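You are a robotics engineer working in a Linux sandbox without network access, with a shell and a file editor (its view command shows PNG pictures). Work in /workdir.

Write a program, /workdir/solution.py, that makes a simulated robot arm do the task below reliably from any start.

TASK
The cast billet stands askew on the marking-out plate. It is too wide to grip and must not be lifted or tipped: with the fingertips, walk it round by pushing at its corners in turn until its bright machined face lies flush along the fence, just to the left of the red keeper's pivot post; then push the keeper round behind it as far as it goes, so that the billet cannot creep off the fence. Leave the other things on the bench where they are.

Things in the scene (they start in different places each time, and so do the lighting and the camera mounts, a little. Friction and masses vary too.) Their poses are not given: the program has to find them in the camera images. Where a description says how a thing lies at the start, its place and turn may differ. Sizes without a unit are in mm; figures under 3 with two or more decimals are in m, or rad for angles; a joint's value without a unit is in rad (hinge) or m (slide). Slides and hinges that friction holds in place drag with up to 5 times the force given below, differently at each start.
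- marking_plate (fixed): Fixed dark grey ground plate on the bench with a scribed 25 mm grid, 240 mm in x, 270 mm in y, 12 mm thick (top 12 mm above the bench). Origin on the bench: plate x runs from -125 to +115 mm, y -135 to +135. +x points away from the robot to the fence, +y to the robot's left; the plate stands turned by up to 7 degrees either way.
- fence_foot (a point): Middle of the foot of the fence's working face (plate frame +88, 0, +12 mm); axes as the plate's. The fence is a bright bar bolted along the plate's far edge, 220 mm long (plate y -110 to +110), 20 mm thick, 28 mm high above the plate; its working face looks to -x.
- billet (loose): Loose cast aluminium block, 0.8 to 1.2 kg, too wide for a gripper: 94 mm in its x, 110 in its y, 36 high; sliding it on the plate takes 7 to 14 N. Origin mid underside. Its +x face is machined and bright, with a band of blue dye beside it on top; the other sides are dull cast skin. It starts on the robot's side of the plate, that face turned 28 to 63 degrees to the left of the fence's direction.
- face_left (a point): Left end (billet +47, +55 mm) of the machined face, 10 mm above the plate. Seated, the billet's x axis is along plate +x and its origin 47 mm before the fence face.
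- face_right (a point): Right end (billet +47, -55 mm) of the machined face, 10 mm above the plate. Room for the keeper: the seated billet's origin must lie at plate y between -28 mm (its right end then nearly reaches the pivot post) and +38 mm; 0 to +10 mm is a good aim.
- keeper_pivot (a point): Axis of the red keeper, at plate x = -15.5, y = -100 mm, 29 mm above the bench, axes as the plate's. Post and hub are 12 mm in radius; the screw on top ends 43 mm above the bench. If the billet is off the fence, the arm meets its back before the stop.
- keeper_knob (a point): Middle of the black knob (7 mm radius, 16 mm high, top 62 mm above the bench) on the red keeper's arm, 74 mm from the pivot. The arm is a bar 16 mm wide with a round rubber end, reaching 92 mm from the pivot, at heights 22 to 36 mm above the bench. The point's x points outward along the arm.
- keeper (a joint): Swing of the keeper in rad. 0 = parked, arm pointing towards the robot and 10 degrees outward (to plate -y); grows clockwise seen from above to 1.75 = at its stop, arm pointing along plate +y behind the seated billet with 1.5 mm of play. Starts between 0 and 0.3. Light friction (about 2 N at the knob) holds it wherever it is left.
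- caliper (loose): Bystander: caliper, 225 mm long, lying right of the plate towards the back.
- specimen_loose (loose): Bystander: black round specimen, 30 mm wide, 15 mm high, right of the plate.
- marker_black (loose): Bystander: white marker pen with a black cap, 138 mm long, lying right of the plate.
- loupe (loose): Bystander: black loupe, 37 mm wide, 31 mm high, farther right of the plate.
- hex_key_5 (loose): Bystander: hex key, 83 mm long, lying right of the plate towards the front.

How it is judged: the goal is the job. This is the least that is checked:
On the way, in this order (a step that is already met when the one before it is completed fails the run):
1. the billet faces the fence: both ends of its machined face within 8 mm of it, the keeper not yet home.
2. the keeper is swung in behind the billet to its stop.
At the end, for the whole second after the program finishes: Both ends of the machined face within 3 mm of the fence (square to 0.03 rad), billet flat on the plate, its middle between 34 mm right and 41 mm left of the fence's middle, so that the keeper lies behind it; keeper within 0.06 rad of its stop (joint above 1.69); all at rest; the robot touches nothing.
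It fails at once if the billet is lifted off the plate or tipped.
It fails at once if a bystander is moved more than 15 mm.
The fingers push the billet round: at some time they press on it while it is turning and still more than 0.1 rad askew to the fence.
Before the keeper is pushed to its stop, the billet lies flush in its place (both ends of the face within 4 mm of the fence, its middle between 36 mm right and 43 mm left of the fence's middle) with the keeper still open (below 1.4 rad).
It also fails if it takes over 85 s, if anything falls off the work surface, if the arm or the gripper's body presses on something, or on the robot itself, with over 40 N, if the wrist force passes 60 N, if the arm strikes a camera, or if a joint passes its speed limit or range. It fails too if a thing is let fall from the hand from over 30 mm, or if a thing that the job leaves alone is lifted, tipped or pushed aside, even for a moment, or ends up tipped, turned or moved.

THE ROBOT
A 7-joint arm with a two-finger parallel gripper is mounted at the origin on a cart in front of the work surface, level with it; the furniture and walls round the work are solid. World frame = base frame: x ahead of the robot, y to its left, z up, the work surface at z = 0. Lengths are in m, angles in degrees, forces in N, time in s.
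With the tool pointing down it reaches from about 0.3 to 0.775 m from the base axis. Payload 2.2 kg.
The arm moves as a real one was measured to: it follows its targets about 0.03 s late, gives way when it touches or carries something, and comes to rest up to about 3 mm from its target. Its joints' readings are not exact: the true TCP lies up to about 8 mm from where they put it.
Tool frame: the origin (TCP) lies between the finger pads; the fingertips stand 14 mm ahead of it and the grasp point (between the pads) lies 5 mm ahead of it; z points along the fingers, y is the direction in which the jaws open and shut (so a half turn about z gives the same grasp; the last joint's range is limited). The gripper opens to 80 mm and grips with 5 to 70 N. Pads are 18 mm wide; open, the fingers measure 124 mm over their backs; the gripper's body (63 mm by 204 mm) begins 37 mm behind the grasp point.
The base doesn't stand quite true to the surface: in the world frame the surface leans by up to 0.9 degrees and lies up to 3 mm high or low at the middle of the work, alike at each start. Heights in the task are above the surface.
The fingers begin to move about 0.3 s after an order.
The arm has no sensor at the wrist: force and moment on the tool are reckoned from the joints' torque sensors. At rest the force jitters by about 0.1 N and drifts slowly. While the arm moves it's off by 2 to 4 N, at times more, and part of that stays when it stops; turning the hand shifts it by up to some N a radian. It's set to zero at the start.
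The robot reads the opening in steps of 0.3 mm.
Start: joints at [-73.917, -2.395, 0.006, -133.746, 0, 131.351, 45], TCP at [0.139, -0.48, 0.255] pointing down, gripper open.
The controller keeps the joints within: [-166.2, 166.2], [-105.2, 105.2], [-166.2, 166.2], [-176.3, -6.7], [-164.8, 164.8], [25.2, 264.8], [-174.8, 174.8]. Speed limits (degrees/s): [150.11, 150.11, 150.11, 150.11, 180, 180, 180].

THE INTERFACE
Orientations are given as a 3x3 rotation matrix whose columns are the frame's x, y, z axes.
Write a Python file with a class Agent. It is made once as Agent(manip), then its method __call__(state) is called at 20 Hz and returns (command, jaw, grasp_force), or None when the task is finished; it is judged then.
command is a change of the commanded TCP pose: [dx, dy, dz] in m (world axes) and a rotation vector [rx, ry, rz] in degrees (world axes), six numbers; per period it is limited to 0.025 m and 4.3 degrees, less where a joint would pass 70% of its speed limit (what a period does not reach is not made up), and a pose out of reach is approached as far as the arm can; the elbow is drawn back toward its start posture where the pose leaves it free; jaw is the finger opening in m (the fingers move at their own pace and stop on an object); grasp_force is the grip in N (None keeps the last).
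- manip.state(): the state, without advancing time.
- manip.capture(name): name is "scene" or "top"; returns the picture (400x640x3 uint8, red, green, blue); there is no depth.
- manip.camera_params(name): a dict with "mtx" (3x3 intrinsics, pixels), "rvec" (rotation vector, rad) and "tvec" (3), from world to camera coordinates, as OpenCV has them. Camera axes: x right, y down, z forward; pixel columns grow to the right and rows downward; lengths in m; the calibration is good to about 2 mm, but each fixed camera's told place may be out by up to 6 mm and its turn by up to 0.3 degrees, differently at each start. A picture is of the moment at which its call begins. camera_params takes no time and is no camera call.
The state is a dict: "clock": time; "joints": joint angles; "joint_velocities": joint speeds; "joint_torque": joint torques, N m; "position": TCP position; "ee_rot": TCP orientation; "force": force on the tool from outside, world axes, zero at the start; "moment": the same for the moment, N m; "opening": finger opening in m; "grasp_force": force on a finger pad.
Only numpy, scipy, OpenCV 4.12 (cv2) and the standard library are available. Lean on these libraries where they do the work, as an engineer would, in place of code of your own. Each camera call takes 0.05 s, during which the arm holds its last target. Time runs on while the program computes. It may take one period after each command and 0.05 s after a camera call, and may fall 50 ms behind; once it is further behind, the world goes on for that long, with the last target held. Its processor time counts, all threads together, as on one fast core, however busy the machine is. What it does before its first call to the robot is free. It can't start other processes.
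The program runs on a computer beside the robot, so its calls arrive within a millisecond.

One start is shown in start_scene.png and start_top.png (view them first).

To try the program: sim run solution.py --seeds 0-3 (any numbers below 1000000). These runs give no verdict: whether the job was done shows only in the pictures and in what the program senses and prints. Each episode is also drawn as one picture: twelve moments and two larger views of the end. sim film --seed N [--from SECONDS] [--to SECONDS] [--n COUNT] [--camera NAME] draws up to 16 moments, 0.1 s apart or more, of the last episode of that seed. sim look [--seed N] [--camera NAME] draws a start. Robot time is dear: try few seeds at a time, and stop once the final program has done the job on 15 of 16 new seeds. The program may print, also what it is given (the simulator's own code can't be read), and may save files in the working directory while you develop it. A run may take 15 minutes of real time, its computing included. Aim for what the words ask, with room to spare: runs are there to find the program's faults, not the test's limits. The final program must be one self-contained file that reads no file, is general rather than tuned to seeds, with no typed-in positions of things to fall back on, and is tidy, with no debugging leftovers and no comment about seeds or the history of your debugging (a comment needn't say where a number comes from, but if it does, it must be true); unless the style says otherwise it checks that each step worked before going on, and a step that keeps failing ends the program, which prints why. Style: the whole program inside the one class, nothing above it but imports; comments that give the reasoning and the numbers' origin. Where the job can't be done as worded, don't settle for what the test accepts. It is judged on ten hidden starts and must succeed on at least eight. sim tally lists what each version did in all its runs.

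View /workdir/start_scene.png

View /workdir/start_top.png

```bash
cd /workdir; ls -la; sim --help; nproc; python3 -V
```

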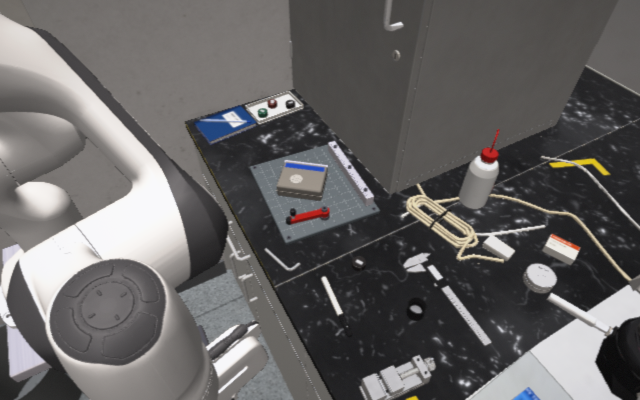

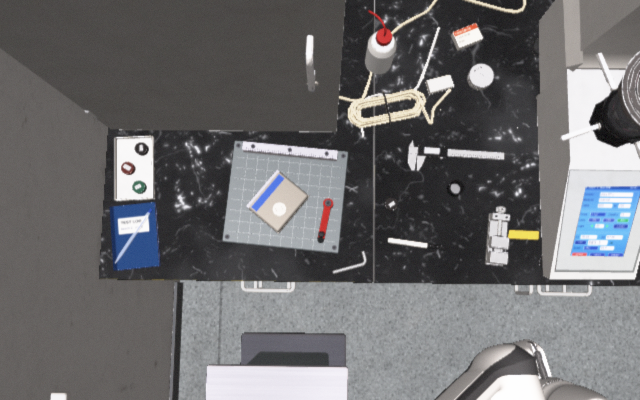

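```text
total 740
drwxr-xr-x  3 agent agent   4096 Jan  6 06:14 .
drwxr-xr-x 23 root  root    4096 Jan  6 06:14 ..
drwxr-xr-x  2 agent agent   4096 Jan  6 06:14 pics
-rw-r--r--  1 agent agent 334236 Jan  1  1970 start_scene.png
-rw-r--r--  1 agent agent 408951 Jan  1  1970 start_top.png
usage: sim [-h] {run,look,film,tally} ...

positional arguments:
  {run,look,film,tally}

options:
  -h, --help            show this help message and exit
4
Python 3.13.15
```

```bash
cd /workdir; for c in run look film tally; do sim $c --help; done; ls pics; python3 -c "
import cv2
for n,b in (('top',(200,120,380,280)),('scene',(230,120,410,260))):
    i=cv2.imread(f'start_{n}.png');x0,y0,x1,y1=b
    cv2.imwrite(f'z_{n}.png',cv2.resize(i[y0:y1,x0:x1],None,fx=6,fy=6,interpolation=cv2.INTER_CUBIC))
"
```

View /workdir/z_top.png

View /workdir/z_scene.png

```text
usage: sim run [-h] [--seeds SEEDS] [--film] program

positional arguments:
  program

options:
  -h, --help     show this help message and exit
  --seeds SEEDS
  --film
usage: sim look [-h] [--seed SEED] [--camera CAMERA]

options:
  -h, --help       show this help message and exit
  --seed SEED
  --camera CAMERA
usage: sim film [-h] [--seed SEED] [--from START] [--to STOP] [--n N]
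                [--camera CAMERA]

options:
  -h, --help       show this help message and exit
  --seed SEED
  --from START
  --to STOP
  --n N
  --camera CAMERA
usage: sim tally [-h] [program]

positional arguments:
  program

options:
  -h, --help  show this help message and exit
```

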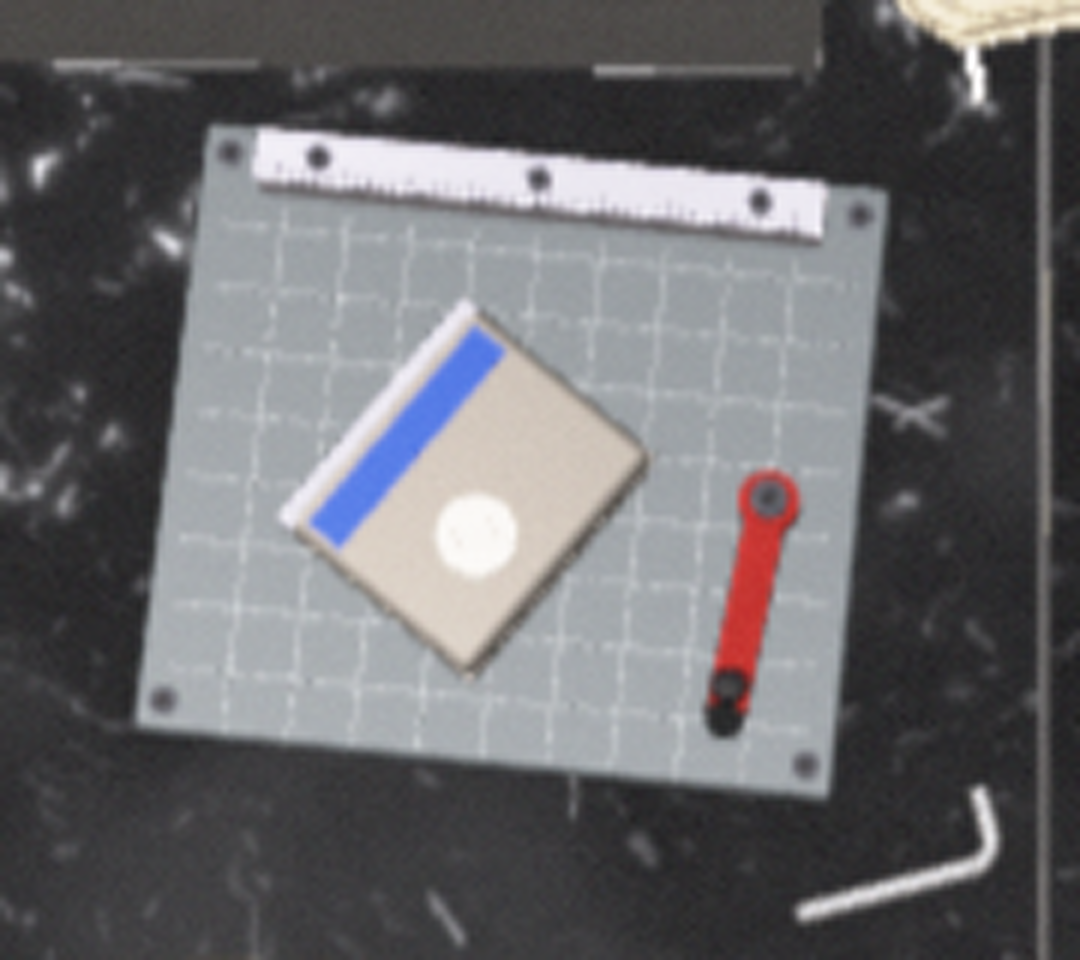

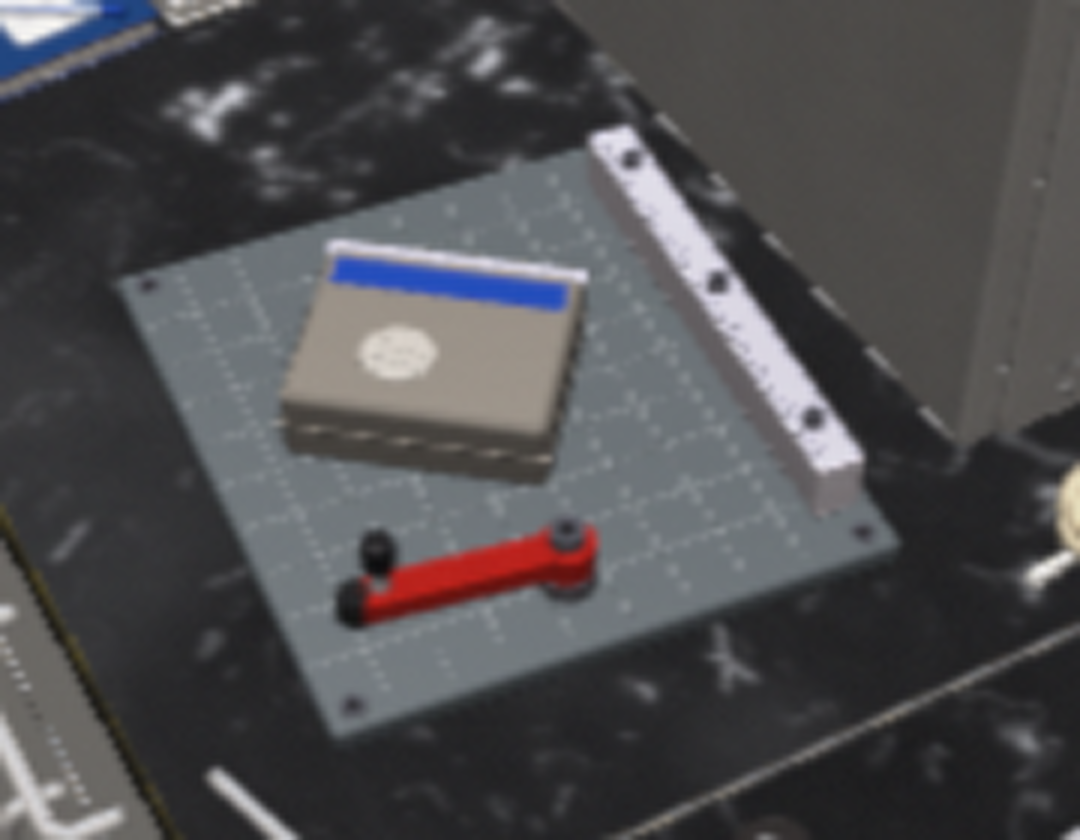

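```bash
cd /workdir; mkdir -p data; cat > grab.py <<'E'
import numpy as np, cv2, pickle, time
class Agent:
    def __init__(s,m):
        s.m=m
    def __call__(s,st):
        d={n:(s.m.capture(n),s.m.camera_params(n)) for n in('top','scene')}
        d['st']=st
        import os
        k=len(os.listdir('/workdir/data'))
        pickle.dump(d,open(f'/workdir/data/s_{time.time_ns()}.pkl','wb'))
        print(d['top'][1],d['scene'][1],st)
        return None
E
time sim run grab.py --seeds 0-7 | cut -c1-900 | head -70; ls data pics
```

```text
seed 0: ran (1.4 s)
  peaks (forces smoothed over 0.04 s; joint_speed as a share of its limit): {'wrist_N': 0.05, 'joint_speed': 0.0}
  printed:
    {'mtx': array([[603.35687519,   0.        , 322.53636462],
           [  0.        , 603.35687519, 205.78205644],
           [  0.        ,   0.        ,   1.        ]]), 'rvec': array([ 2.15449178, -2.15043878,  0.11837343]), 'tvec': array([-0.09651775,  0.52138924,  1.31428578])} {'mtx': array([[430.31879568,   0.        , 320.1378021 ],
           [  0.        , 430.31879568, 197.57465952],
           [  0.        ,   0.        ,   1.        ]]), 'rvec': array([ 2.2968062 , -0.62772146,  0.2105299 ]), 'tvec': array([-0.48522247,  0.15079616,  0.91360563])} {'clock': 0.0, 'joints': array([-7.39173557e+01, -2.40188069e+00,  5.84743322e-03, -1.33840581e+02,
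            2.20042185e-03,  1.31330855e+02,  4.50012270e+01]), 'joint_velocities': array([-0.11508828, -0.05603764, -0.09862613, -0.01420679,  0.04696272,
            0.1744469 ,  0.02442144]), 'joint_torque': array([ -0.07521479, -27.07542608,  -0.07871658,  21.69163349,
             0.46981791,   2.58938427,   0.10638949]), 'position': array([ 0.13836127, -0.47971353,  0.25412359]), 'ee_rot': array([[ 2.77075025e-01, -9.60848158e-01, -4.98016806e-04],
           [-9.60846443e-01, -2.77075472e-01,  1.81535200e-03],
           [-1.88226586e-03, -2.44710236e-05, -9.99998228e-01]]), 'force': array([0., 0., 0.]), 'moment': array([-0.00281752, -0.00182248, -0.00423799]), 'grasp_force': 0.0, 'opening': 0.080344}
seed 1: ran (1.4 s)
  peaks (forces smoothed over 0.04 s; joint_speed as a share of its limit): {'wrist_N': 0.05, 'joint_speed': 0.0}
  printed:
    {'mtx': array([[603.35687519,   0.        , 322.53636462],
           [  0.        , 603.35687519, 205.78205644],
           [  0.        ,   0.        ,   1.        ]]), 'rvec': array([ 2.14586081, -2.18855071,  0.09655668]), 'tvec': array([-0.10318342,  0.49049486,  1.32172722])} {'mtx': array([[430.31879568,   0.        , 320.1378021 ],
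           [  0.        , 430.31879568, 197.57465952],
           [  0.        ,   0.        ,   1.        ]]), 'rvec': array([ 2.29498187, -0.61950034,  0.23862155]), 'tvec': array([-0.50758421,  0.16995991,  0.88935756])} {'clock': 0.0, 'joints': array([-7.39172772e+01, -2.40180869e+00,  5.73786959e-03, -1.33840659e+02,
            2.22261505e-03,  1.31331063e+02,  4.50010717e+01]), 'joint_velocities': array([-0.09871332, -0.01445109,  0.11501712,  0.08266672,  0.0610191 ,
            0.08944803,  0.05650298]), 'joint_torque': array([ -0.07248803, -27.05513638,  -0.06896258,  21.71578611,
             0.48789171,   2.59717693,   0.10607181]), 'position': array([ 0.13836108, -0.47971369,  0.2541227 ]), 'ee_rot': array([[ 2.77076866e-01, -9.60847627e-01, -4.97380713e-04],
           [-9.60845914e-01, -2.77077311e-01,  1.81448907e-03],
           [-1.88126043e-03, -2.48467208e-05, -9.99998230e-01]]), 'force': array([0., 0., 0.]), 'moment': array([ 0.0041821 , -0.00956844,  0.00283092]), 'grasp_force': 0.0, 'opening': 0.080344}
seed 2: ran (1.4 s)
  peaks (forces smoothed over 0.04 s; joint_speed as a share of its limit): {'wrist_N': 0.05, 'joint_speed': 0.0}
  printed:
    {'mtx': array([[603.35687519,   0.        , 322.53636462],
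           [  0.        , 603.35687519, 205.78205644],
           [  0.        ,   0.        ,   1.        ]]), 'rvec': array([ 2.11844214, -2.18410349,  0.1072959 ]), 'tvec': array([-0.09222979,  0.50899796,  1.34250609])} {'mtx': array([[430.31879568,   0.        , 320.1378021 ],
           [  0.        , 430.31879568, 197.57465952],
           [  0.        ,   0.        ,   1.        ]]), 'rvec': array([ 2.31099716, -0.60566656,  0.23582745]), 'tvec': array([-0.4962204 ,  0.13759761,  0.91625041])} {'clock': 0.0, 'joints': array([-7.39171714e+01, -2.40180600e+00,  5.78839839e-03, -1.33840589e+02,
            2.13713996e-03,  1.31331126e+02,  4.50011241e+01]), 'joint_velocities': array([ 0.06669625,  0.03022743,  0.06122079, -0.09584345,  0.04719558,
            0.03231086,  0.02188831]), 'joint_torque': array([ -0.07558082, -27.07376002,  -0.09928715,  21.69141218,
             0.47537649,   2.5907613 ,   0.08444297]), 'position': array([ 0.13836245, -0.47971404,  0.2541233 ]), 'ee_rot': array([[ 2.77079556e-01, -9.60846851e-01, -4.97862896e-04],
           [-9.60845143e-01, -2.77080002e-01,  1.81196663e-03],
           [-1.87897028e-03, -2.36897630e-05, -9.99998234e-01]]), 'force': array([0., 0., 0.]), 'moment': array([ 0.00105325,  0.00549485, -0.0029927 ]), 'grasp_force': 0.0, 'opening': 0.080344}
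seed 3: ran (1.4 s)
  peaks (forces smoothed over 0.04 s; joint_speed as a share of its limit): {'wrist_N': 0.05, 'joint_speed': 0.0}
  printed:
    {'mtx': array([[603.35687519,   0.        , 322.53636462],
           [  0.        , 603.35687519, 205.78205644],
           [  0.        ,   0.        ,   1.        ]]), 'rvec': array([ 2.14458362, -2.17359252,  0.0946112 ]), 'tvec': array([-0.10161017,  0.50380648,  1.3425065 ])} {'mtx': array([[430.31879568,   0.        , 320.1378021 ],
           [  0.        , 430.31879568, 197.57465952],
           [  0.        ,   0.        ,   1.        ]]), 'rvec': array([ 2.31245402, -0.55182327,  0.2405134 ]), 'tvec': array([-0.49173661,  0.14323668,  0.91436311])} {'clock': 0.0, 'joints': array([-7.39172476e+01, -2.40182014e+00,  5.70992974e-03, -1.33840598e+02,
            2.32835303e-03,  1.31331021e+02,  4.50011488e+01]), 'joint_velocities': array([ 0.00824443,  0.05232794, -0.02798501, -0.06977107, -0.00705634,
           -0.06368528,  0.00728531]), 'joint_torque': array([ -0.05498149, -27.06509562,  -0.08869412,  21.67288255,
             0.47484899,   2.60253795,   0.11030636]), 'position': array([ 0.13836135, -0.47971392,  0.2541232 ]), 'ee_rot': array([[ 2.77074429e-01, -9.60848331e-01, -4.95874850e-04],
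           [-9.60846618e-01, -2.77074872e-01,  1.81434212e-03],
           [-1.88070206e-03, -2.62481345e-05, -9.99998231e-01]]), 'force': array([0., 0., 0.]), 'moment': array([-0.00278337, -0.00386938, -0.00591696]), 'grasp_force': 0.0, 'opening': 0.080344}
seed 4: ran (1.4 s)
  peaks (forces smoothed over 0.04 s; joint_speed as a share of its limit): {'wrist_N': 0.05, 'joint_speed': 0.0}
  printed:
    {'mtx': array([[603.35687519,   0.        , 322.53636462],
           [  0.        , 603.35687519, 205.78205644],
           [  0.        ,   0.        ,   1.        ]]), 'rvec': array([ 2.11701443, -2.1878768 ,  0.12591595]), 'tvec': array([-0.09784463,  0.52977718,  1.30383799])} {'mtx': array([[430.31879568,   0.        , 320.1378021 ],
           [  0.        , 430.31879568, 197.57465952],
           [  0.        ,   0.        ,   1.        ]]), 'rvec': array([ 2.33199996, -0.62317366,  0.23285598]), 'tvec': array([-0.50258222,  0.14982418,  0.90952644])} {'clock': 0.0, 'joints': array([-7.39172587e+01, -2.40180538e+00,  5.76621342e-03, -1.33840535e+02,
            2.23900333e-03,  1.31331016e+02,  4.50009784e+01]), 'joint_velocities': array([-0.03548509, -0.05938804, -0.05729532,  0.01220282,  0.03589126,
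           -0.01798222,  0.00699497]), 'joint_torque': array([ -0.06829951, -27.09018057,  -0.09610863,  21.69513307,
             0.46561895,   2.61747228,   0.0795278 ]), 'position': array([ 0.13836169, -0.47971424,  0.25412353]), 'ee_rot': array([[ 2.77079036e-01, -9.60847002e-01, -4.96833534e-04],
           [-9.60845291e-01, -2.77079481e-01,  1.81328668e-03],
           [-1.87995345e-03, -2.50435651e-05, -9.99998233e-01]]), 'force': array([0., 0., 0.]), 'moment': array([ 0.01099026, -0.00789366,  0.01180228]), 'grasp_force': 0.0, 'opening': 0.080344}
seed 5: ran (1.4 s)
  peaks (forces smoothed over 0.04 s; joint_speed as a share of its limit): {'wrist_N': 0.05, 'joint_speed': 0.0}
  printed:
    {'mtx': array([[603.35687519,   0.        , 322.53636462],
           [  0.        , 603.35687519, 205.78205644],
data:
s_1799216117978707933.pkl
s_1799216118059554644.pkl
s_1799216118126821853.pkl
s_1799216118712680408.pkl
s_1799216127107770729.pkl
s_1799216127397795164.pkl
s_1799216128093545956.pkl
s_1799216128103357004.pkl

pics:

real	0m28.230s
user	0m0.083s
sys	0m0.031s
```

```bash
cd /workdir; cat > view0.py <<'E'
import pickle,glob,cv2,numpy as np
def ortho(img,c,z,x0=.33,x1=.73,y0=-.22,y1=.22,s=.001):
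    R=cv2.Rodrigues(c['rvec'])[0]
    X,Y=np.meshgrid(np.arange(x1,x0,-s),np.arange(y1,y0,-s),indexing='ij')
    P=np.stack([X,Y,0*X+z],-1)@R.T+c['tvec'];u=P@c['mtx'].T
    return cv2.remap(img,(u[...,0]/u[...,2]).astype('f4'),(u[...,1]/u[...,2]).astype('f4'),cv2.INTER_CUBIC)
T=[];S=[]
for f in sorted(glob.glob('data/s_*')):
    d=pickle.load(open(f,'rb'))
    for n in('top','scene'):
        R=cv2.Rodrigues(d[n][1]['rvec'])[0];print(n,-R.T@d[n][1]['tvec'],end=' ')
    print()
    T.append(ortho(*d['top'],.012));S.append(ortho(*d['scene'],.012))
for n,A in(('t',T),('s',S)):
    cv2.imwrite(f'o_{n}.png',np.vstack([np.hstack(A[:4]),np.hstack(A[4:])])[...,::-1])
E
python3 view0.py
```

View /workdir/o_t.png

View /workdir/o_s.png

```text
top [ 0.35744428 -0.11238803  1.36678895] scene [ 0.17999869 -0.71150287  0.74445933] 
top [ 0.35720937 -0.12301377  1.36215415] scene [ 0.19617658 -0.69315758  0.74735018] 
top [ 0.35878958 -0.13130195  1.38582075] scene [ 0.18491831 -0.70031064  0.75746403] 
top [ 0.34355175 -0.13094843  1.39094664] scene [ 0.17535474 -0.71192511  0.75305774] 
top [ 0.33255021 -0.12464775  1.39011991] scene [ 0.18501616 -0.683509    0.74733226] 
top [ 0.3590852  -0.12376637  1.35866502] scene [ 0.19090969 -0.68900893  0.76882684] 
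top [ 0.35792154 -0.11272412  1.3578963 ] scene [ 0.16679815 -0.70486326  0.74288643] 
top [ 0.34043237 -0.14253428  1.38706055] scene [ 0.1976551  -0.68335535  0.77086414]
```

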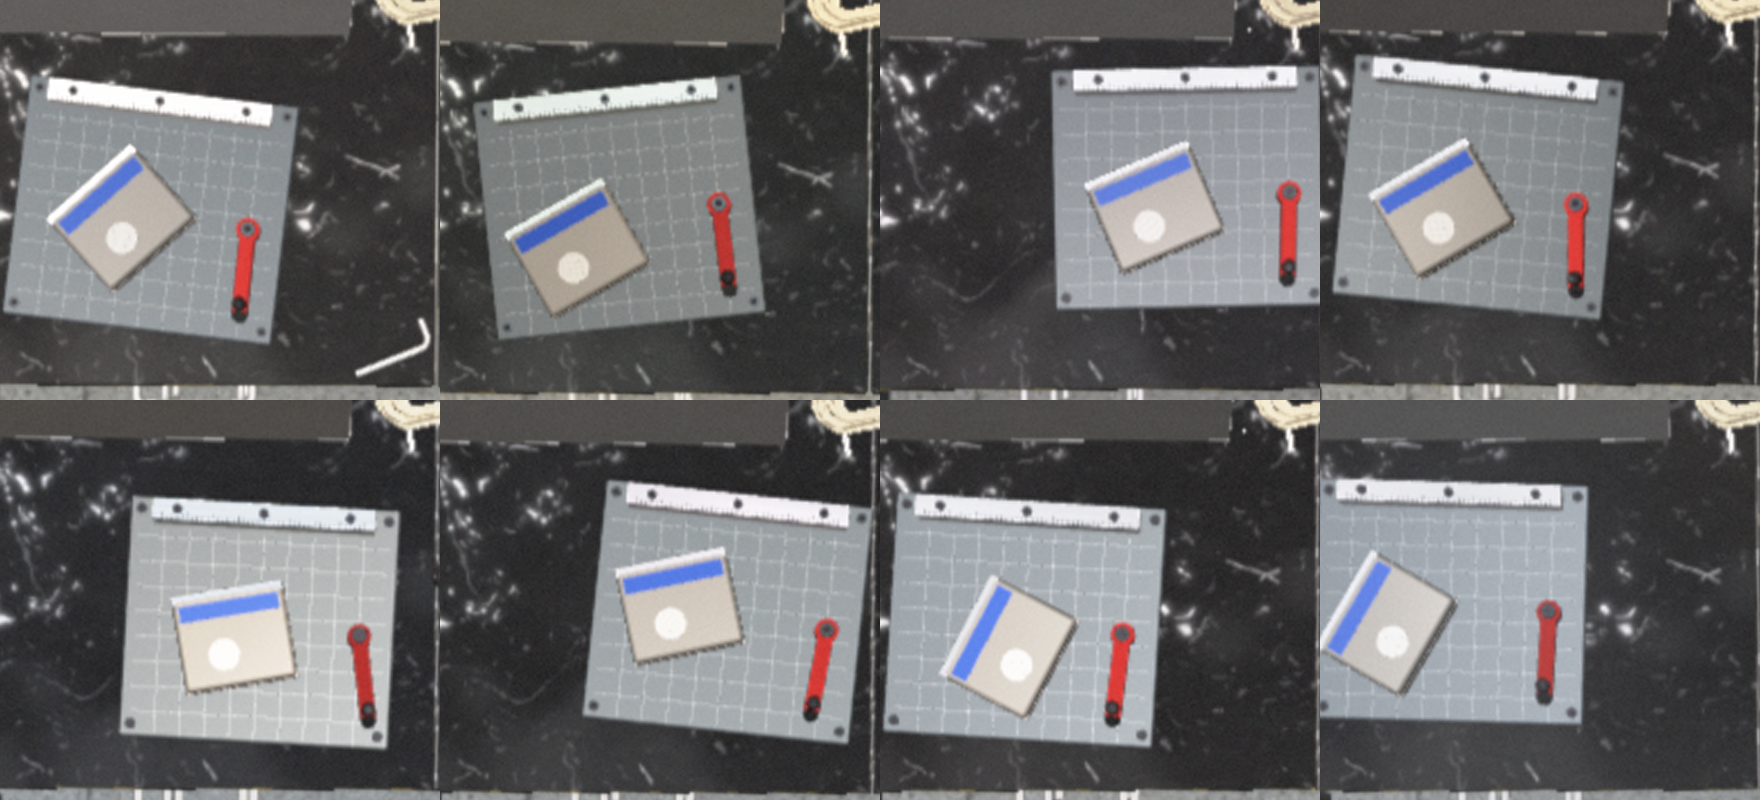

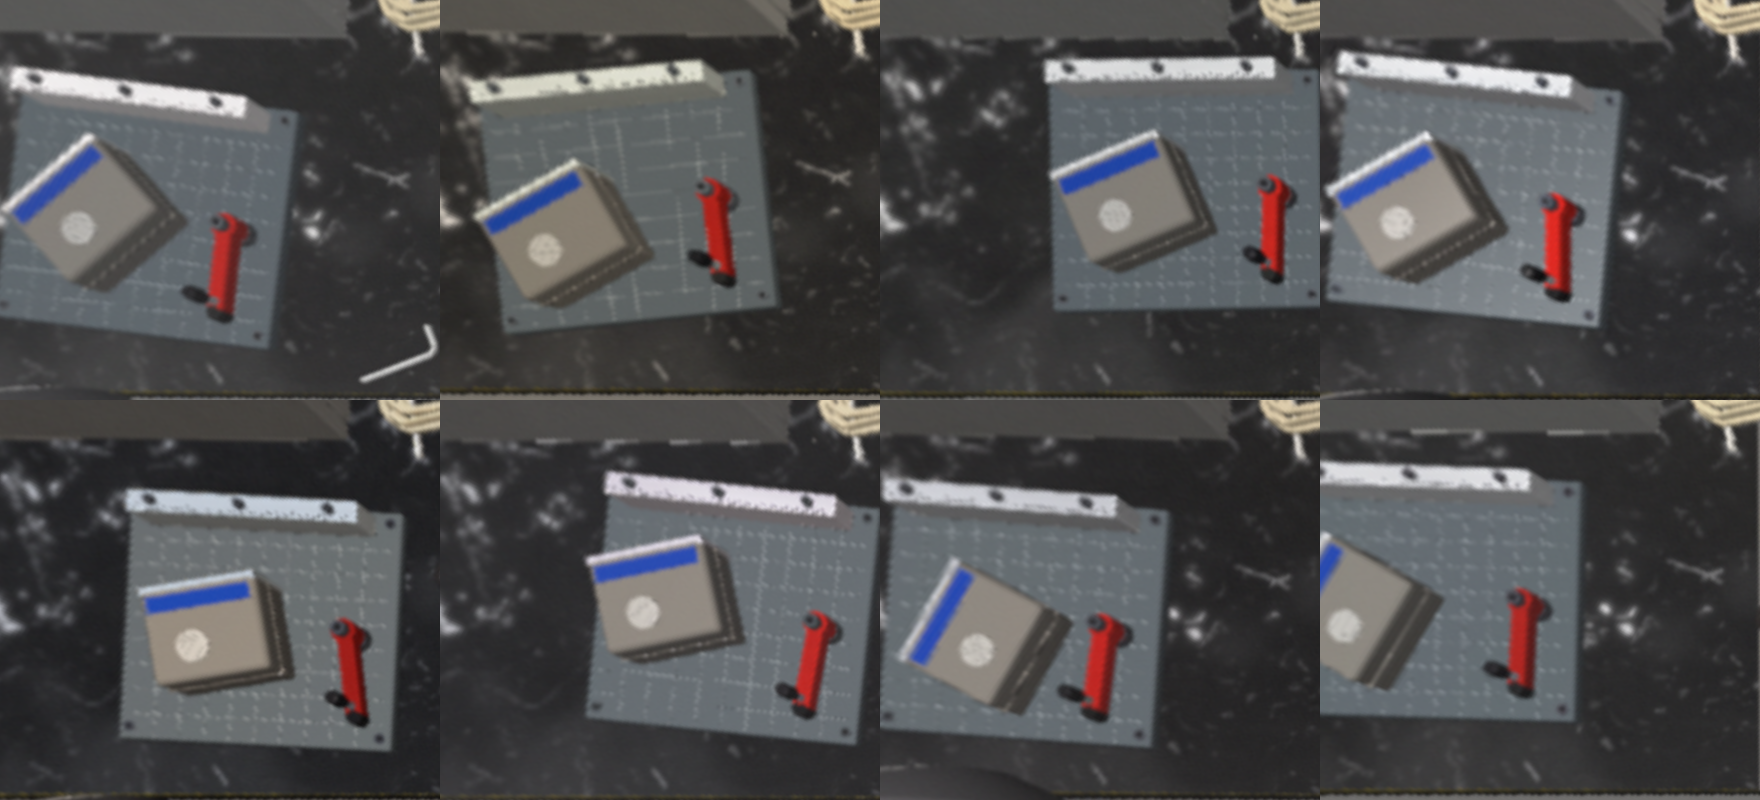

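```bash
cd /workdir; cat > vis.py <<'E'
import numpy as np, cv2, pickle, glob, time
from scipy.optimize import least_squares
from scipy.ndimage import gaussian_filter1d
def rot(a): return np.array([[np.cos(a),-np.sin(a)],[np.sin(a),np.cos(a)]])
def place(p,q): return np.asarray(q)@rot(p[2]).T+p[:2]
def sample(img,c,xy,z):
    P=np.concatenate([xy,np.full(xy.shape[:-1]+(1,),z)],-1)*1e-3
    u=(P@cv2.Rodrigues(c['rvec'])[0].T+c['tvec'])@c['mtx'].T
    return cv2.remap(img,(u[...,:2]/u[...,2:]).astype('f4'),None,cv2.INTER_LINEAR)
def edges(img,c,pose,boxes,reach=6):
    off=np.arange(-reach,reach+.1,.5);out=[]
    for (x0,x1,y0,y1,z,sides) in boxes:
        C=np.array([[x1,y0],[x1,y1],[x0,y1],[x0,y0]],float)
        for k in sides:
            a,b=C[k],C[(k+1)%4];L=np.linalg.norm(b-a);t=(b-a)/L;n=np.array([t[1],-t[0]])
            pts=a+np.arange(4,L-3.9,2)[:,None]*t
            prof=sample(img,c,place(pose,pts[:,None]+off[:,None]*n),z)
            g=-gaussian_filter1d(prof,2,axis=1,order=1,mode='nearest')
            w=np.maximum(g-.6*g.max(1,keepdims=True),0)+1e-9
            d=(w*off).sum(1)/w.sum(1)
            out.append((place(pose,pts+d[:,None]*n),n,a@n))
    return out
def fit(img,c,pose,boxes):
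    for r in(7,5):
        E=edges(img,c,pose,boxes,r)
        f=lambda p:np.concatenate([(q-p[:2])@rot(p[2])@n-d for q,n,d in E])
        pose=least_squares(f,pose,loss='soft_l1',f_scale=.7,x_scale=[1,1,.01]).x
    return pose,[np.median((q-pose[:2])@rot(pose[2])@n-d).round(1) for q,n,d in E]
if __name__=='__main__':
  A=[];B=[]
  for f in sorted(glob.glob('data/s_*')):
    img,c=pickle.load(open(f,'rb'))['top'];img=img.astype('f4');gray=img.mean(2)
    G=np.stack(np.meshgrid(np.arange(300,800,2.),np.arange(-450,450,2.)),-1)
    o=sample(gray,c,G,12);best=(0,)
    for th in range(50,200,15):
        m=cv2.morphologyEx(cv2.morphologyEx((o>th).astype('u1'),cv2.MORPH_CLOSE,np.ones((3,3))),cv2.MORPH_OPEN,np.ones((7,7)))
        for k in cv2.findContours(m,cv2.RETR_EXTERNAL,cv2.CHAIN_APPROX_SIMPLE)[0]:
            (u,v),(w,h),a=cv2.minAreaRect(k)
            if a>45:w,h,a=h,w,a-90
            e=abs(2*w-240)+abs(2*h-270)
            if e<30 and 100-e>best[0]:best=(100-e,th,np.array([300+2*u,-450+2*v,np.radians(a)]))
    p=best[2];p[:2]=place(p,[5,0])
    p,res=fit(gray,c,p,[(-125,115,-135,135,12,(1,2,3)),(88,108,-110,110,40,(0,1,2,3))])
    print(best[:2],p.round(3),np.array(res))
    L=np.stack(np.meshgrid(np.arange(-140,140,1.),np.arange(-150,150,1.)),-1)
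    blue=img[...,2]-img[...,0]
    o=sample(blue,c,place(p,L),48);m=(o>.5*o.max()).astype('u1');M=cv2.moments(m)
    a=.5*np.arctan2(2*M['mu11'],M['mu20']-M['mu02']);a=(a)%np.pi-np.pi/2
    b=np.array([*place(p,[M['m10']/M['m00']-140,M['m01']/M['m00']-150]),a+p[2]])
    b,res=fit(blue,c,b,[(-7.5,7.5,-48,48,48,(0,1,2,3))]);print('   ',(b[:2]-p[:2])@rot(p[2]),np.degrees(b[2]-p[2]),np.array(res))
    L2=np.stack(np.meshgrid(np.arange(-100,30,.2),np.arange(-70,70,.2)),-1)
    A.append(sample(img,c,place(b,L2),48))
    B.append(sample(img,c,place(p,np.stack(np.meshgrid(np.arange(-140,140,.4),np.arange(-140,140,.4)),-1)),36))
  A=np.mean(A,0);B=np.mean(B,0);cv2.imwrite('avg.png',np.hstack([A,B])[...,::-1])
  np.set_printoptions(linewidth=200,suppress=True)
  px=A[200:300].mean(0).mean(1);py=A[:,380:440].mean(1).mean(1)
  print([(round(-100+.2*i),int(px[i])) for i in list(range(50,150,5))+list(range(520,630,5))])
  print([(round(-70+.2*i),int(py[i])) for i in list(range(40,120,5))+list(range(590,670,5))])
  print(A[350,500],A[350,400],A[350,30])
E
python3 vis.py
```

View /workdir/avg.png

```text
(96.63810729980469, 110) [ 5.26475e+02  6.91950e+01 -1.21000e-01] [-0.8 -0.4 -0.8  0.2  0.1  0.9  0.9]
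    [-1.62364952 44.20527733] 48.46834265175423 [0.4 1.1 0.4 1. ]
(97.19288635253906, 95) [5.28667e+02 4.18250e+01 1.04000e-01] [-1.  -0.7 -1.  -0.5 -0.6  0.5  0.1]
    [-18.98613784  53.25239441] 23.658143412110395 [0.2 0.8 0.2 0.8]
(99.64338684082031, 110) [ 5.48635e+02 -8.82890e+01  1.80000e-02] [-0.2 -0.5 -0.7 -0.4  0.4  0.3 -1.9]
    [-1.98563102 43.640844  ] 21.881695601207717 [0.3 1.  0.4 1. ]
(98.68601989746094, 110) [ 5.49035e+02  6.19640e+01 -1.00000e-01] [-0.6 -0.1 -0.5  0.  -0.2  0.3  0.1]
    [-10.56209883  45.04010052] 35.856012080291976 [0.3 1.  0.3 1.1]
(98.18858337402344, 110) [ 5.13477e+02 -3.93120e+01 -5.70000e-02] [-1.5 -0.7 -1.2 -0.4 -0.2  0.6 -0.8]
    [ 2.79796494 28.01223684] 12.626509943039004 [0.2 0.9 0.3 0.9]
(96.03239440917969, 110) [ 5.23875e+02 -6.82950e+01 -1.09000e-01] [-1.2 -1.2 -2.  -0.3  0.2  1.  -1.4]
    [18.83335945 54.97147318] 17.9447166307221 [0.3 0.8 0.3 0.8]
(97.94059753417969, 110) [ 5.16238e+02  7.57260e+01 -6.20000e-02] [-1.  -0.4 -0.8 -0.   0.6  0.6  0.7]
    [-24.96453006  35.32606282] 65.6909854653442 [0.5 0.9 0.5 0.9]
(91.89883422851562, 155) [ 5.3466e+02  9.0053e+01 -2.7000e-02] [-1.3 -0.5 -0.8 -0.3  0.5  0.4 -0.1]
    [-19.15440641  82.17013154] 61.28834977049219 [0.5 0.9 0.5 1.1]
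[(-90, 168), (-89, 168), (-88, 167), (-87, 167), (-86, 166), (-85, 166), (-84, 164), (-83, 161), (-82, 155), (-81, 147), (-80, 137), (-79, 126), (-78, 115), (-77, 107), (-76, 107), (-75, 115), (-74, 132), (-73, 152), (-72, 169), (-71, 183), (4, 144), (5, 146), (6, 151), (7, 159), (8, 169), (9, 180), (10, 190), (11, 200), (12, 212), (13, 224), (14, 232), (15, 236), (16, 235), (17, 229), (18, 213), (19, 192), (20, 174), (21, 164), (22, 161), (23, 160), (24, 159), (25, 159)]
[(-62, 159), (-61, 160), (-60, 160), (-59, 159), (-58, 156), (-57, 149), (-56, 138), (-55, 132), (-54, 132), (-53, 142), (-52, 157), (-51, 171), (-50, 182), (-49, 188), (-48, 190), (-47, 191), (48, 192), (49, 190), (50, 183), (51, 172), (52, 158), (53, 144), (54, 137), (55, 140), (56, 149), (57, 157), (58, 161), (59, 162), (60, 163), (61, 163), (62, 162), (63, 162)]
[ 89.15137 123.37427 220.23853] [200.61267 192.5664  182.49939] [161.20325 166.5028  169.27673]
[ WARN:0@2.004] global loadsave.cpp:1063 imwrite_ Unsupported depth image for selected encoder is fallbacked to CV_8U.
```

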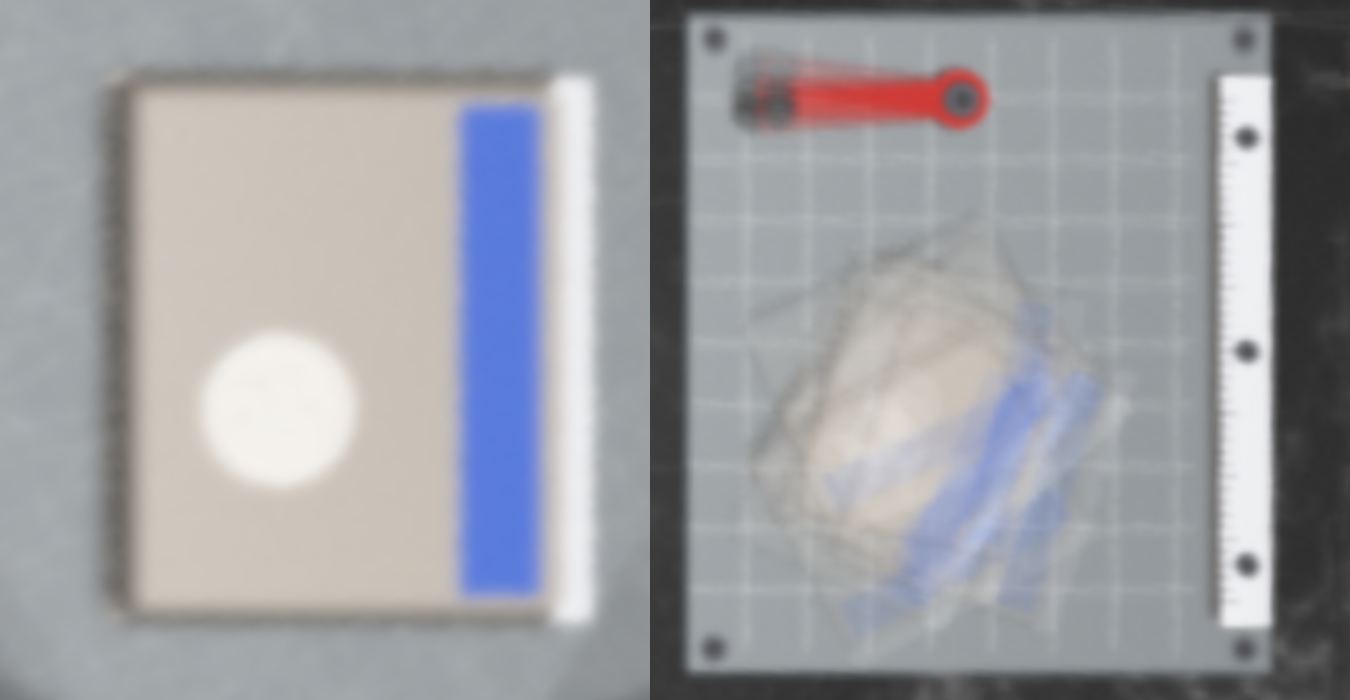

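```bash
cd /workdir; cat > base.py <<'E'
import cv2
import numpy as np
from scipy.ndimage import gaussian_filter1d
from scipy.optimize import least_squares
from scipy.spatial.transform import Rotation
import pickle,time

class Base:
    def __init__(self, manip):
        self.manip = manip
        self.camera = manip.camera_params("top")
        self.state = manip.state()
        self.target = self.state["position"] * 1e3
        self.target_rot = Rotation.from_matrix(self.state["ee_rot"])
        self.jaw = 0.0
        self.offset=np.zeros(3)
        self.log=[];self.ev=[];self.tag=''
        self.job = self.run()
    def __call__(self, state):
        self.state = state
        self.log.append((self.tag,state,self.target.copy()))
        try:
            return next(self.job), self.jaw * 1e-3, 20.0
        except StopIteration:
            pickle.dump((self.log,self.ev,self.plate),open(f'/workdir/data/e_{time.time_ns()}.pkl','wb'))
            return None
    @staticmethod
    def turn(v,a):
        v=np.asarray(v,float);c,s=np.cos(a),np.sin(a)
        return np.stack([c*v[...,0]-s*v[...,1],s*v[...,0]+c*v[...,1]],-1)
    def place(self,p,q): return self.turn(q,p[...,2])+p[...,:2]
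    def local(self,p,q): return self.turn(q-p[...,:2],-p[...,2])
    def sample(self,img,xy,z):
        c=self.camera
        P=np.concatenate([xy,np.full(xy.shape[:-1]+(1,),z)],-1)*1e-3
        u=(P@cv2.Rodrigues(c['rvec'])[0].T+c['tvec'])@c['mtx'].T
        return cv2.remap(img,(u[...,:2]/u[...,2:]).astype('f4'),None,cv2.INTER_LINEAR)
    def fit(self,img,pose,boxes):
        for reach in(7,5):
            off=np.arange(-reach,reach+.1,.5);Q=[];N=[];D=[]
            for (x0,x1,y0,y1,z,sides) in boxes:
                C=np.array([[x1,y0],[x1,y1],[x0,y1],[x0,y0]],float)
                for k in sides:
                    a,b=C[k],C[(k+1)%4];L=np.linalg.norm(b-a);t=(b-a)/L;n=np.array([t[1],-t[0]])
                    pts=a+np.arange(4,L-3.9,2)[:,None]*t
                    prof=self.sample(img,self.place(pose,pts[:,None]+off[:,None]*n),z)
                    g=-gaussian_filter1d(prof,2,axis=1,order=1,mode='nearest')
                    w=np.maximum(g-.6*g.max(1,keepdims=True),0)+1e-9
                    d=(w*off).sum(1)/w.sum(1)
                    Q+=list(self.place(pose,pts+d[:,None]*n));N+=[n]*len(d);D+=[a@n]*len(d)
            Q,N,D=map(np.array,(Q,N,D))
            pose=least_squares(lambda p:(self.local(p,Q)*N).sum(1)-D,pose,loss='soft_l1',f_scale=.7,x_scale=[1,1,.01]).x
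        return pose
    def find_plate(self):
        gray=self.manip.capture('top').astype('f4').mean(2)
        G=np.stack(np.meshgrid(np.arange(300,800,2.),np.arange(-450,450,2.)),-1)
        o=self.sample(gray,G,12);best=(0,)
        for th in range(50,200,15):
            m=cv2.morphologyEx(cv2.morphologyEx((o>th).astype('u1'),cv2.MORPH_CLOSE,np.ones((3,3))),cv2.MORPH_OPEN,np.ones((7,7)))
            for k in cv2.findContours(m,cv2.RETR_EXTERNAL,cv2.CHAIN_APPROX_SIMPLE)[0]:
                (u,v),(w,h),a=cv2.minAreaRect(k)
                if a>45:w,h,a=h,w,a-90
                e=abs(2*w-240)+abs(2*h-270)
                if e<30 and 100-e>best[0]:best=(100-e,th,np.array([300+2*u,-450+2*v,np.radians(a)]))
        p=best[2];p[:2]=self.place(p,[5,0])
        return self.fit(gray,p,[(-125,115,-135,135,12,(1,2,3)),(88,108,-110,110,40,(0,2))])
    def find_billet(self):
        raw=self.manip.capture('top');img=raw.astype('f4');p=self.plate
        L=np.stack(np.meshgrid(np.arange(-140,140,1.),np.arange(-150,150,1.)),-1)
        blue=img[...,2]-img[...,0]
        o=self.sample(blue,self.place(p,L),48);m=(o>.5*o.max()).astype('u1');M=cv2.moments(m)
        a=.5*np.arctan2(2*M['mu11'],M['mu20']-M['mu02']);a=(a)%np.pi-np.pi/2
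        b=np.array([*self.place(p,[M['m10']/M['m00']-140,M['m01']/M['m00']-150]),a+p[2]])
        b[:2]=self.place(b,[-28,0])
        b=self.fit(blue,b,[(20,36,-49,49,48,(0,1,2,3))])
        b=np.array([*self.local(p,b[:2]),b[2]-p[2]])
        self.ev.append(('look',self.state['clock'],b,raw,self.manip.capture('scene')))
        print(round(self.state['clock'],1),'billet',b[:2].round(1),np.degrees(b[2]).round(1))
        return b
    def tip(self):
        p=self.state['position']*1e3+14*self.state['ee_rot'][:,2];x=self.state['ee_rot'][:,0]
        return np.array([*self.local(self.plate,p[:2]),p[2],np.arctan2(x[1],x[0])-self.plate[2]])
    def order(self,g):
        self.goal=np.array(g,float)
        pos=np.array([*self.place(self.plate,g[:2]),g[2]+14])
        R=Rotation.from_euler('xz',[np.pi,g[3]+self.plate[2]])
        c=np.r_[(pos-self.target)*1e-3,(R*self.target_rot.inv()).as_rotvec(degrees=True)]
        self.target,self.target_rot=pos,R
        return c
    def move(self,g,speed=250):
        a=self.goal;g=np.array(g,float);d=np.linalg.norm(g[:3]-a[:3])
        n=int(20*max(d/speed,abs(g[3]-a[3])/1.0,np.sqrt(d/350)))+1
        for i in range(1,n+1):
            yield self.order(a+(g-a)*(1-np.cos(np.pi*i/n))/2)
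    def hold(self,n):
        for _ in range(n): yield np.zeros(6)
E
cat base.py - > exp1.py <<'E'
class Agent(Base):
    def look(self):
        self.tag='look'
        g=self.goal.copy();g[2]=85
        yield from self.move(g)
        yield from self.move([*self.local(self.plate,np.array([330,self.plate[1]])),110,0])
        yield from self.hold(2)
        self.b=self.find_billet()
    def probe(self,d,dist,lim,v=12):
        yield from self.hold(6)
        f0=self.state['force'].copy();a=self.goal.copy();d=np.array(d,float)
        for s in np.arange(0,dist,v/20):
            yield self.order(a+s*d)
            if np.linalg.norm(self.state['force']-f0)>lim:break
        yield from self.hold(6)
        print(self.tag,'tip',self.tip().round(2),'in billet',self.local(self.b,self.tip()[:2]).round(1),'goal',self.goal.round(1),'F',(self.state['force']-f0).round(1))
        self.ev.append(('touch',self.tag,self.tip(),self.manip.capture('scene')))
    def push(self,p,ang,L,n,c=60):
        # p finger centre in billet frame, n inward normal, ang force direction
        b=self.b;p=np.array(p,float);n=np.array(n,float);f=self.turn(n,np.radians(ang))
        q=p+n*(9 if n[0] else 14)
        w=(q[0]*f[1]-q[1]*f[0])/c**2
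        self.tag='go'
        s=self.place(b,p-15*n)
        yield from self.move([*s,85,b[2]]);yield from self.move([*s,self.z,b[2]],120)
        yield from self.hold(5)
        self.tag='push'
        yield from self.move([*self.place(b,p),self.z,b[2]],25)
        B=b.copy()
        for i in range(int(L)):
            B[:2]+=self.turn(f,B[2]+w/2);B[2]+=w
            yield self.order([*self.place(B,p),self.z,B[2]])
        yield from self.hold(5)
        t=self.tip();print('push',p,ang,L,'pred',B[:2].round(1),np.degrees(B[2]).round(1),'F',self.state['force'].round(1),'lag',(self.goal-t).round(2))
        self.tag='back'
        yield from self.move([*self.place(B,p-12*n),self.z,B[2]],100)
        yield from self.look()
        print('  tip in billet',self.local(self.b,t[:2]).round(1),np.degrees(t[3]-self.b[2]).round(1))
    def run(self):
        self.plate=self.find_plate();self.b=b=self.find_billet();self.goal=self.tip()
        yield from self.move([*b[:2],80,b[2]],300)
        self.tag='top';yield from self.move([*b[:2],66,b[2]])
        yield from self.probe([0,0,-1,0],35,10)
        self.z=self.tip()[2]-15
        for nm,p,n in(('left',(0,90),(0,-1)),('back',(-78,0),(1,0)),('front',(78,0),(-1,0))):
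            self.tag='go';g=self.goal.copy();g[2]=75
            yield from self.move(g)
            s=self.place(b,p)
            yield from self.move([*s,75,b[2]]);yield from self.move([*s,self.z,b[2]],120)
            self.tag=nm
            yield from self.probe([*self.turn(n,b[2]),0,0],35,5.5)
            self.tag='go';yield from self.move([*s,self.z,b[2]])
        yield from self.look()
        yield from self.push((36,69),20,25,(0,-1))
        yield from self.push((-56,42),20,25,(1,0))
        yield from self.push((36,69),0,20,(0,-1))
        yield from self.push((-56,42),0,20,(1,0))
E
sim run exp1.py --seeds 0; ls pics data
```

```text
seed 0: ran (43.2 s)
  peaks (forces smoothed over 0.04 s; joint_speed as a share of its limit): {'wrist_N': 13.67, 'joint_speed': 0.51}
  printed:
    0.0 billet [-20.2  23.2] 48.4
    top tip [-20.87  21.83  53.12   0.84] in billet [-1.5 -0.4] goal [-20.2  23.2  50.4   0.8] F [-5.6 -0.9  8.7]
    left tip [-62.83  59.9   38.76   0.84] in billet [-0.8 56.2] goal [-61.5  59.9  38.1   0.8] F [-3.   1.7  2.2]
    back tip [-58.09 -20.87  38.94   0.84] in billet [-58.1  -0.9] goal [-56.8 -18.1  38.1   0.8] F [-4.  -2.6  2.4]
    front tip [ 9.53 55.8  37.53  0.84] in billet [44.1 -0.6] goal [ 8.5 55.5 38.1  0.8] F [ 1.  -0.3 -1.2]
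    21.0 billet [-15.8   5.4] 47.8
    push [36. 69.] 20 25 pred [ 5.2 -8. ] 26.8 F [-9.3 -1.6  0.5] lag [ 0.09  0.88 -0.52  0.  ]
    26.4 billet [-0.1 -9.8] 20.0
      tip in billet [32.7 71.9] 6.6
    push [-56.  42.] 20 25 pred [21.6  2.2] -2.1 F [-6.9 -1.2 -0.3] lag [ 0.4   0.77 -0.94  0.  ]
    31.2 billet [19.9 -2.2] -8.3
      tip in billet [-59.5  39.4] 6.0
    push [36. 69.] 0 20 pred [ 15.1 -21.5] -19.8 F [-4.2  0.6 -1.5] lag [-0.63 -0.32  0.72  0.  ]
    36.9 billet [ 11.8 -19. ] -23.1
      tip in billet [36.5 70.5] 3.1
    push [-56.  42.] 0 20 pred [ 29.1 -28.9] -36.5 F [-6.   1.1 -0.7] lag [ 0.47 -0.06 -0.44  0.01]
    41.8 billet [ 15.7 -32.7] -52.0
      tip in billet [-60.4  38. ] 15.2
seed 0 drawn, picture: /workdir/pics/film_9_0.png
1 run
data:
e_1799216500595891278.pkl
s_1799216117978707933.pkl
s_1799216118059554644.pkl
s_1799216118126821853.pkl
s_1799216118712680408.pkl
s_1799216127107770729.pkl
s_1799216127397795164.pkl
s_1799216128093545956.pkl
s_1799216128103357004.pkl

pics:
film_9_0.png
```

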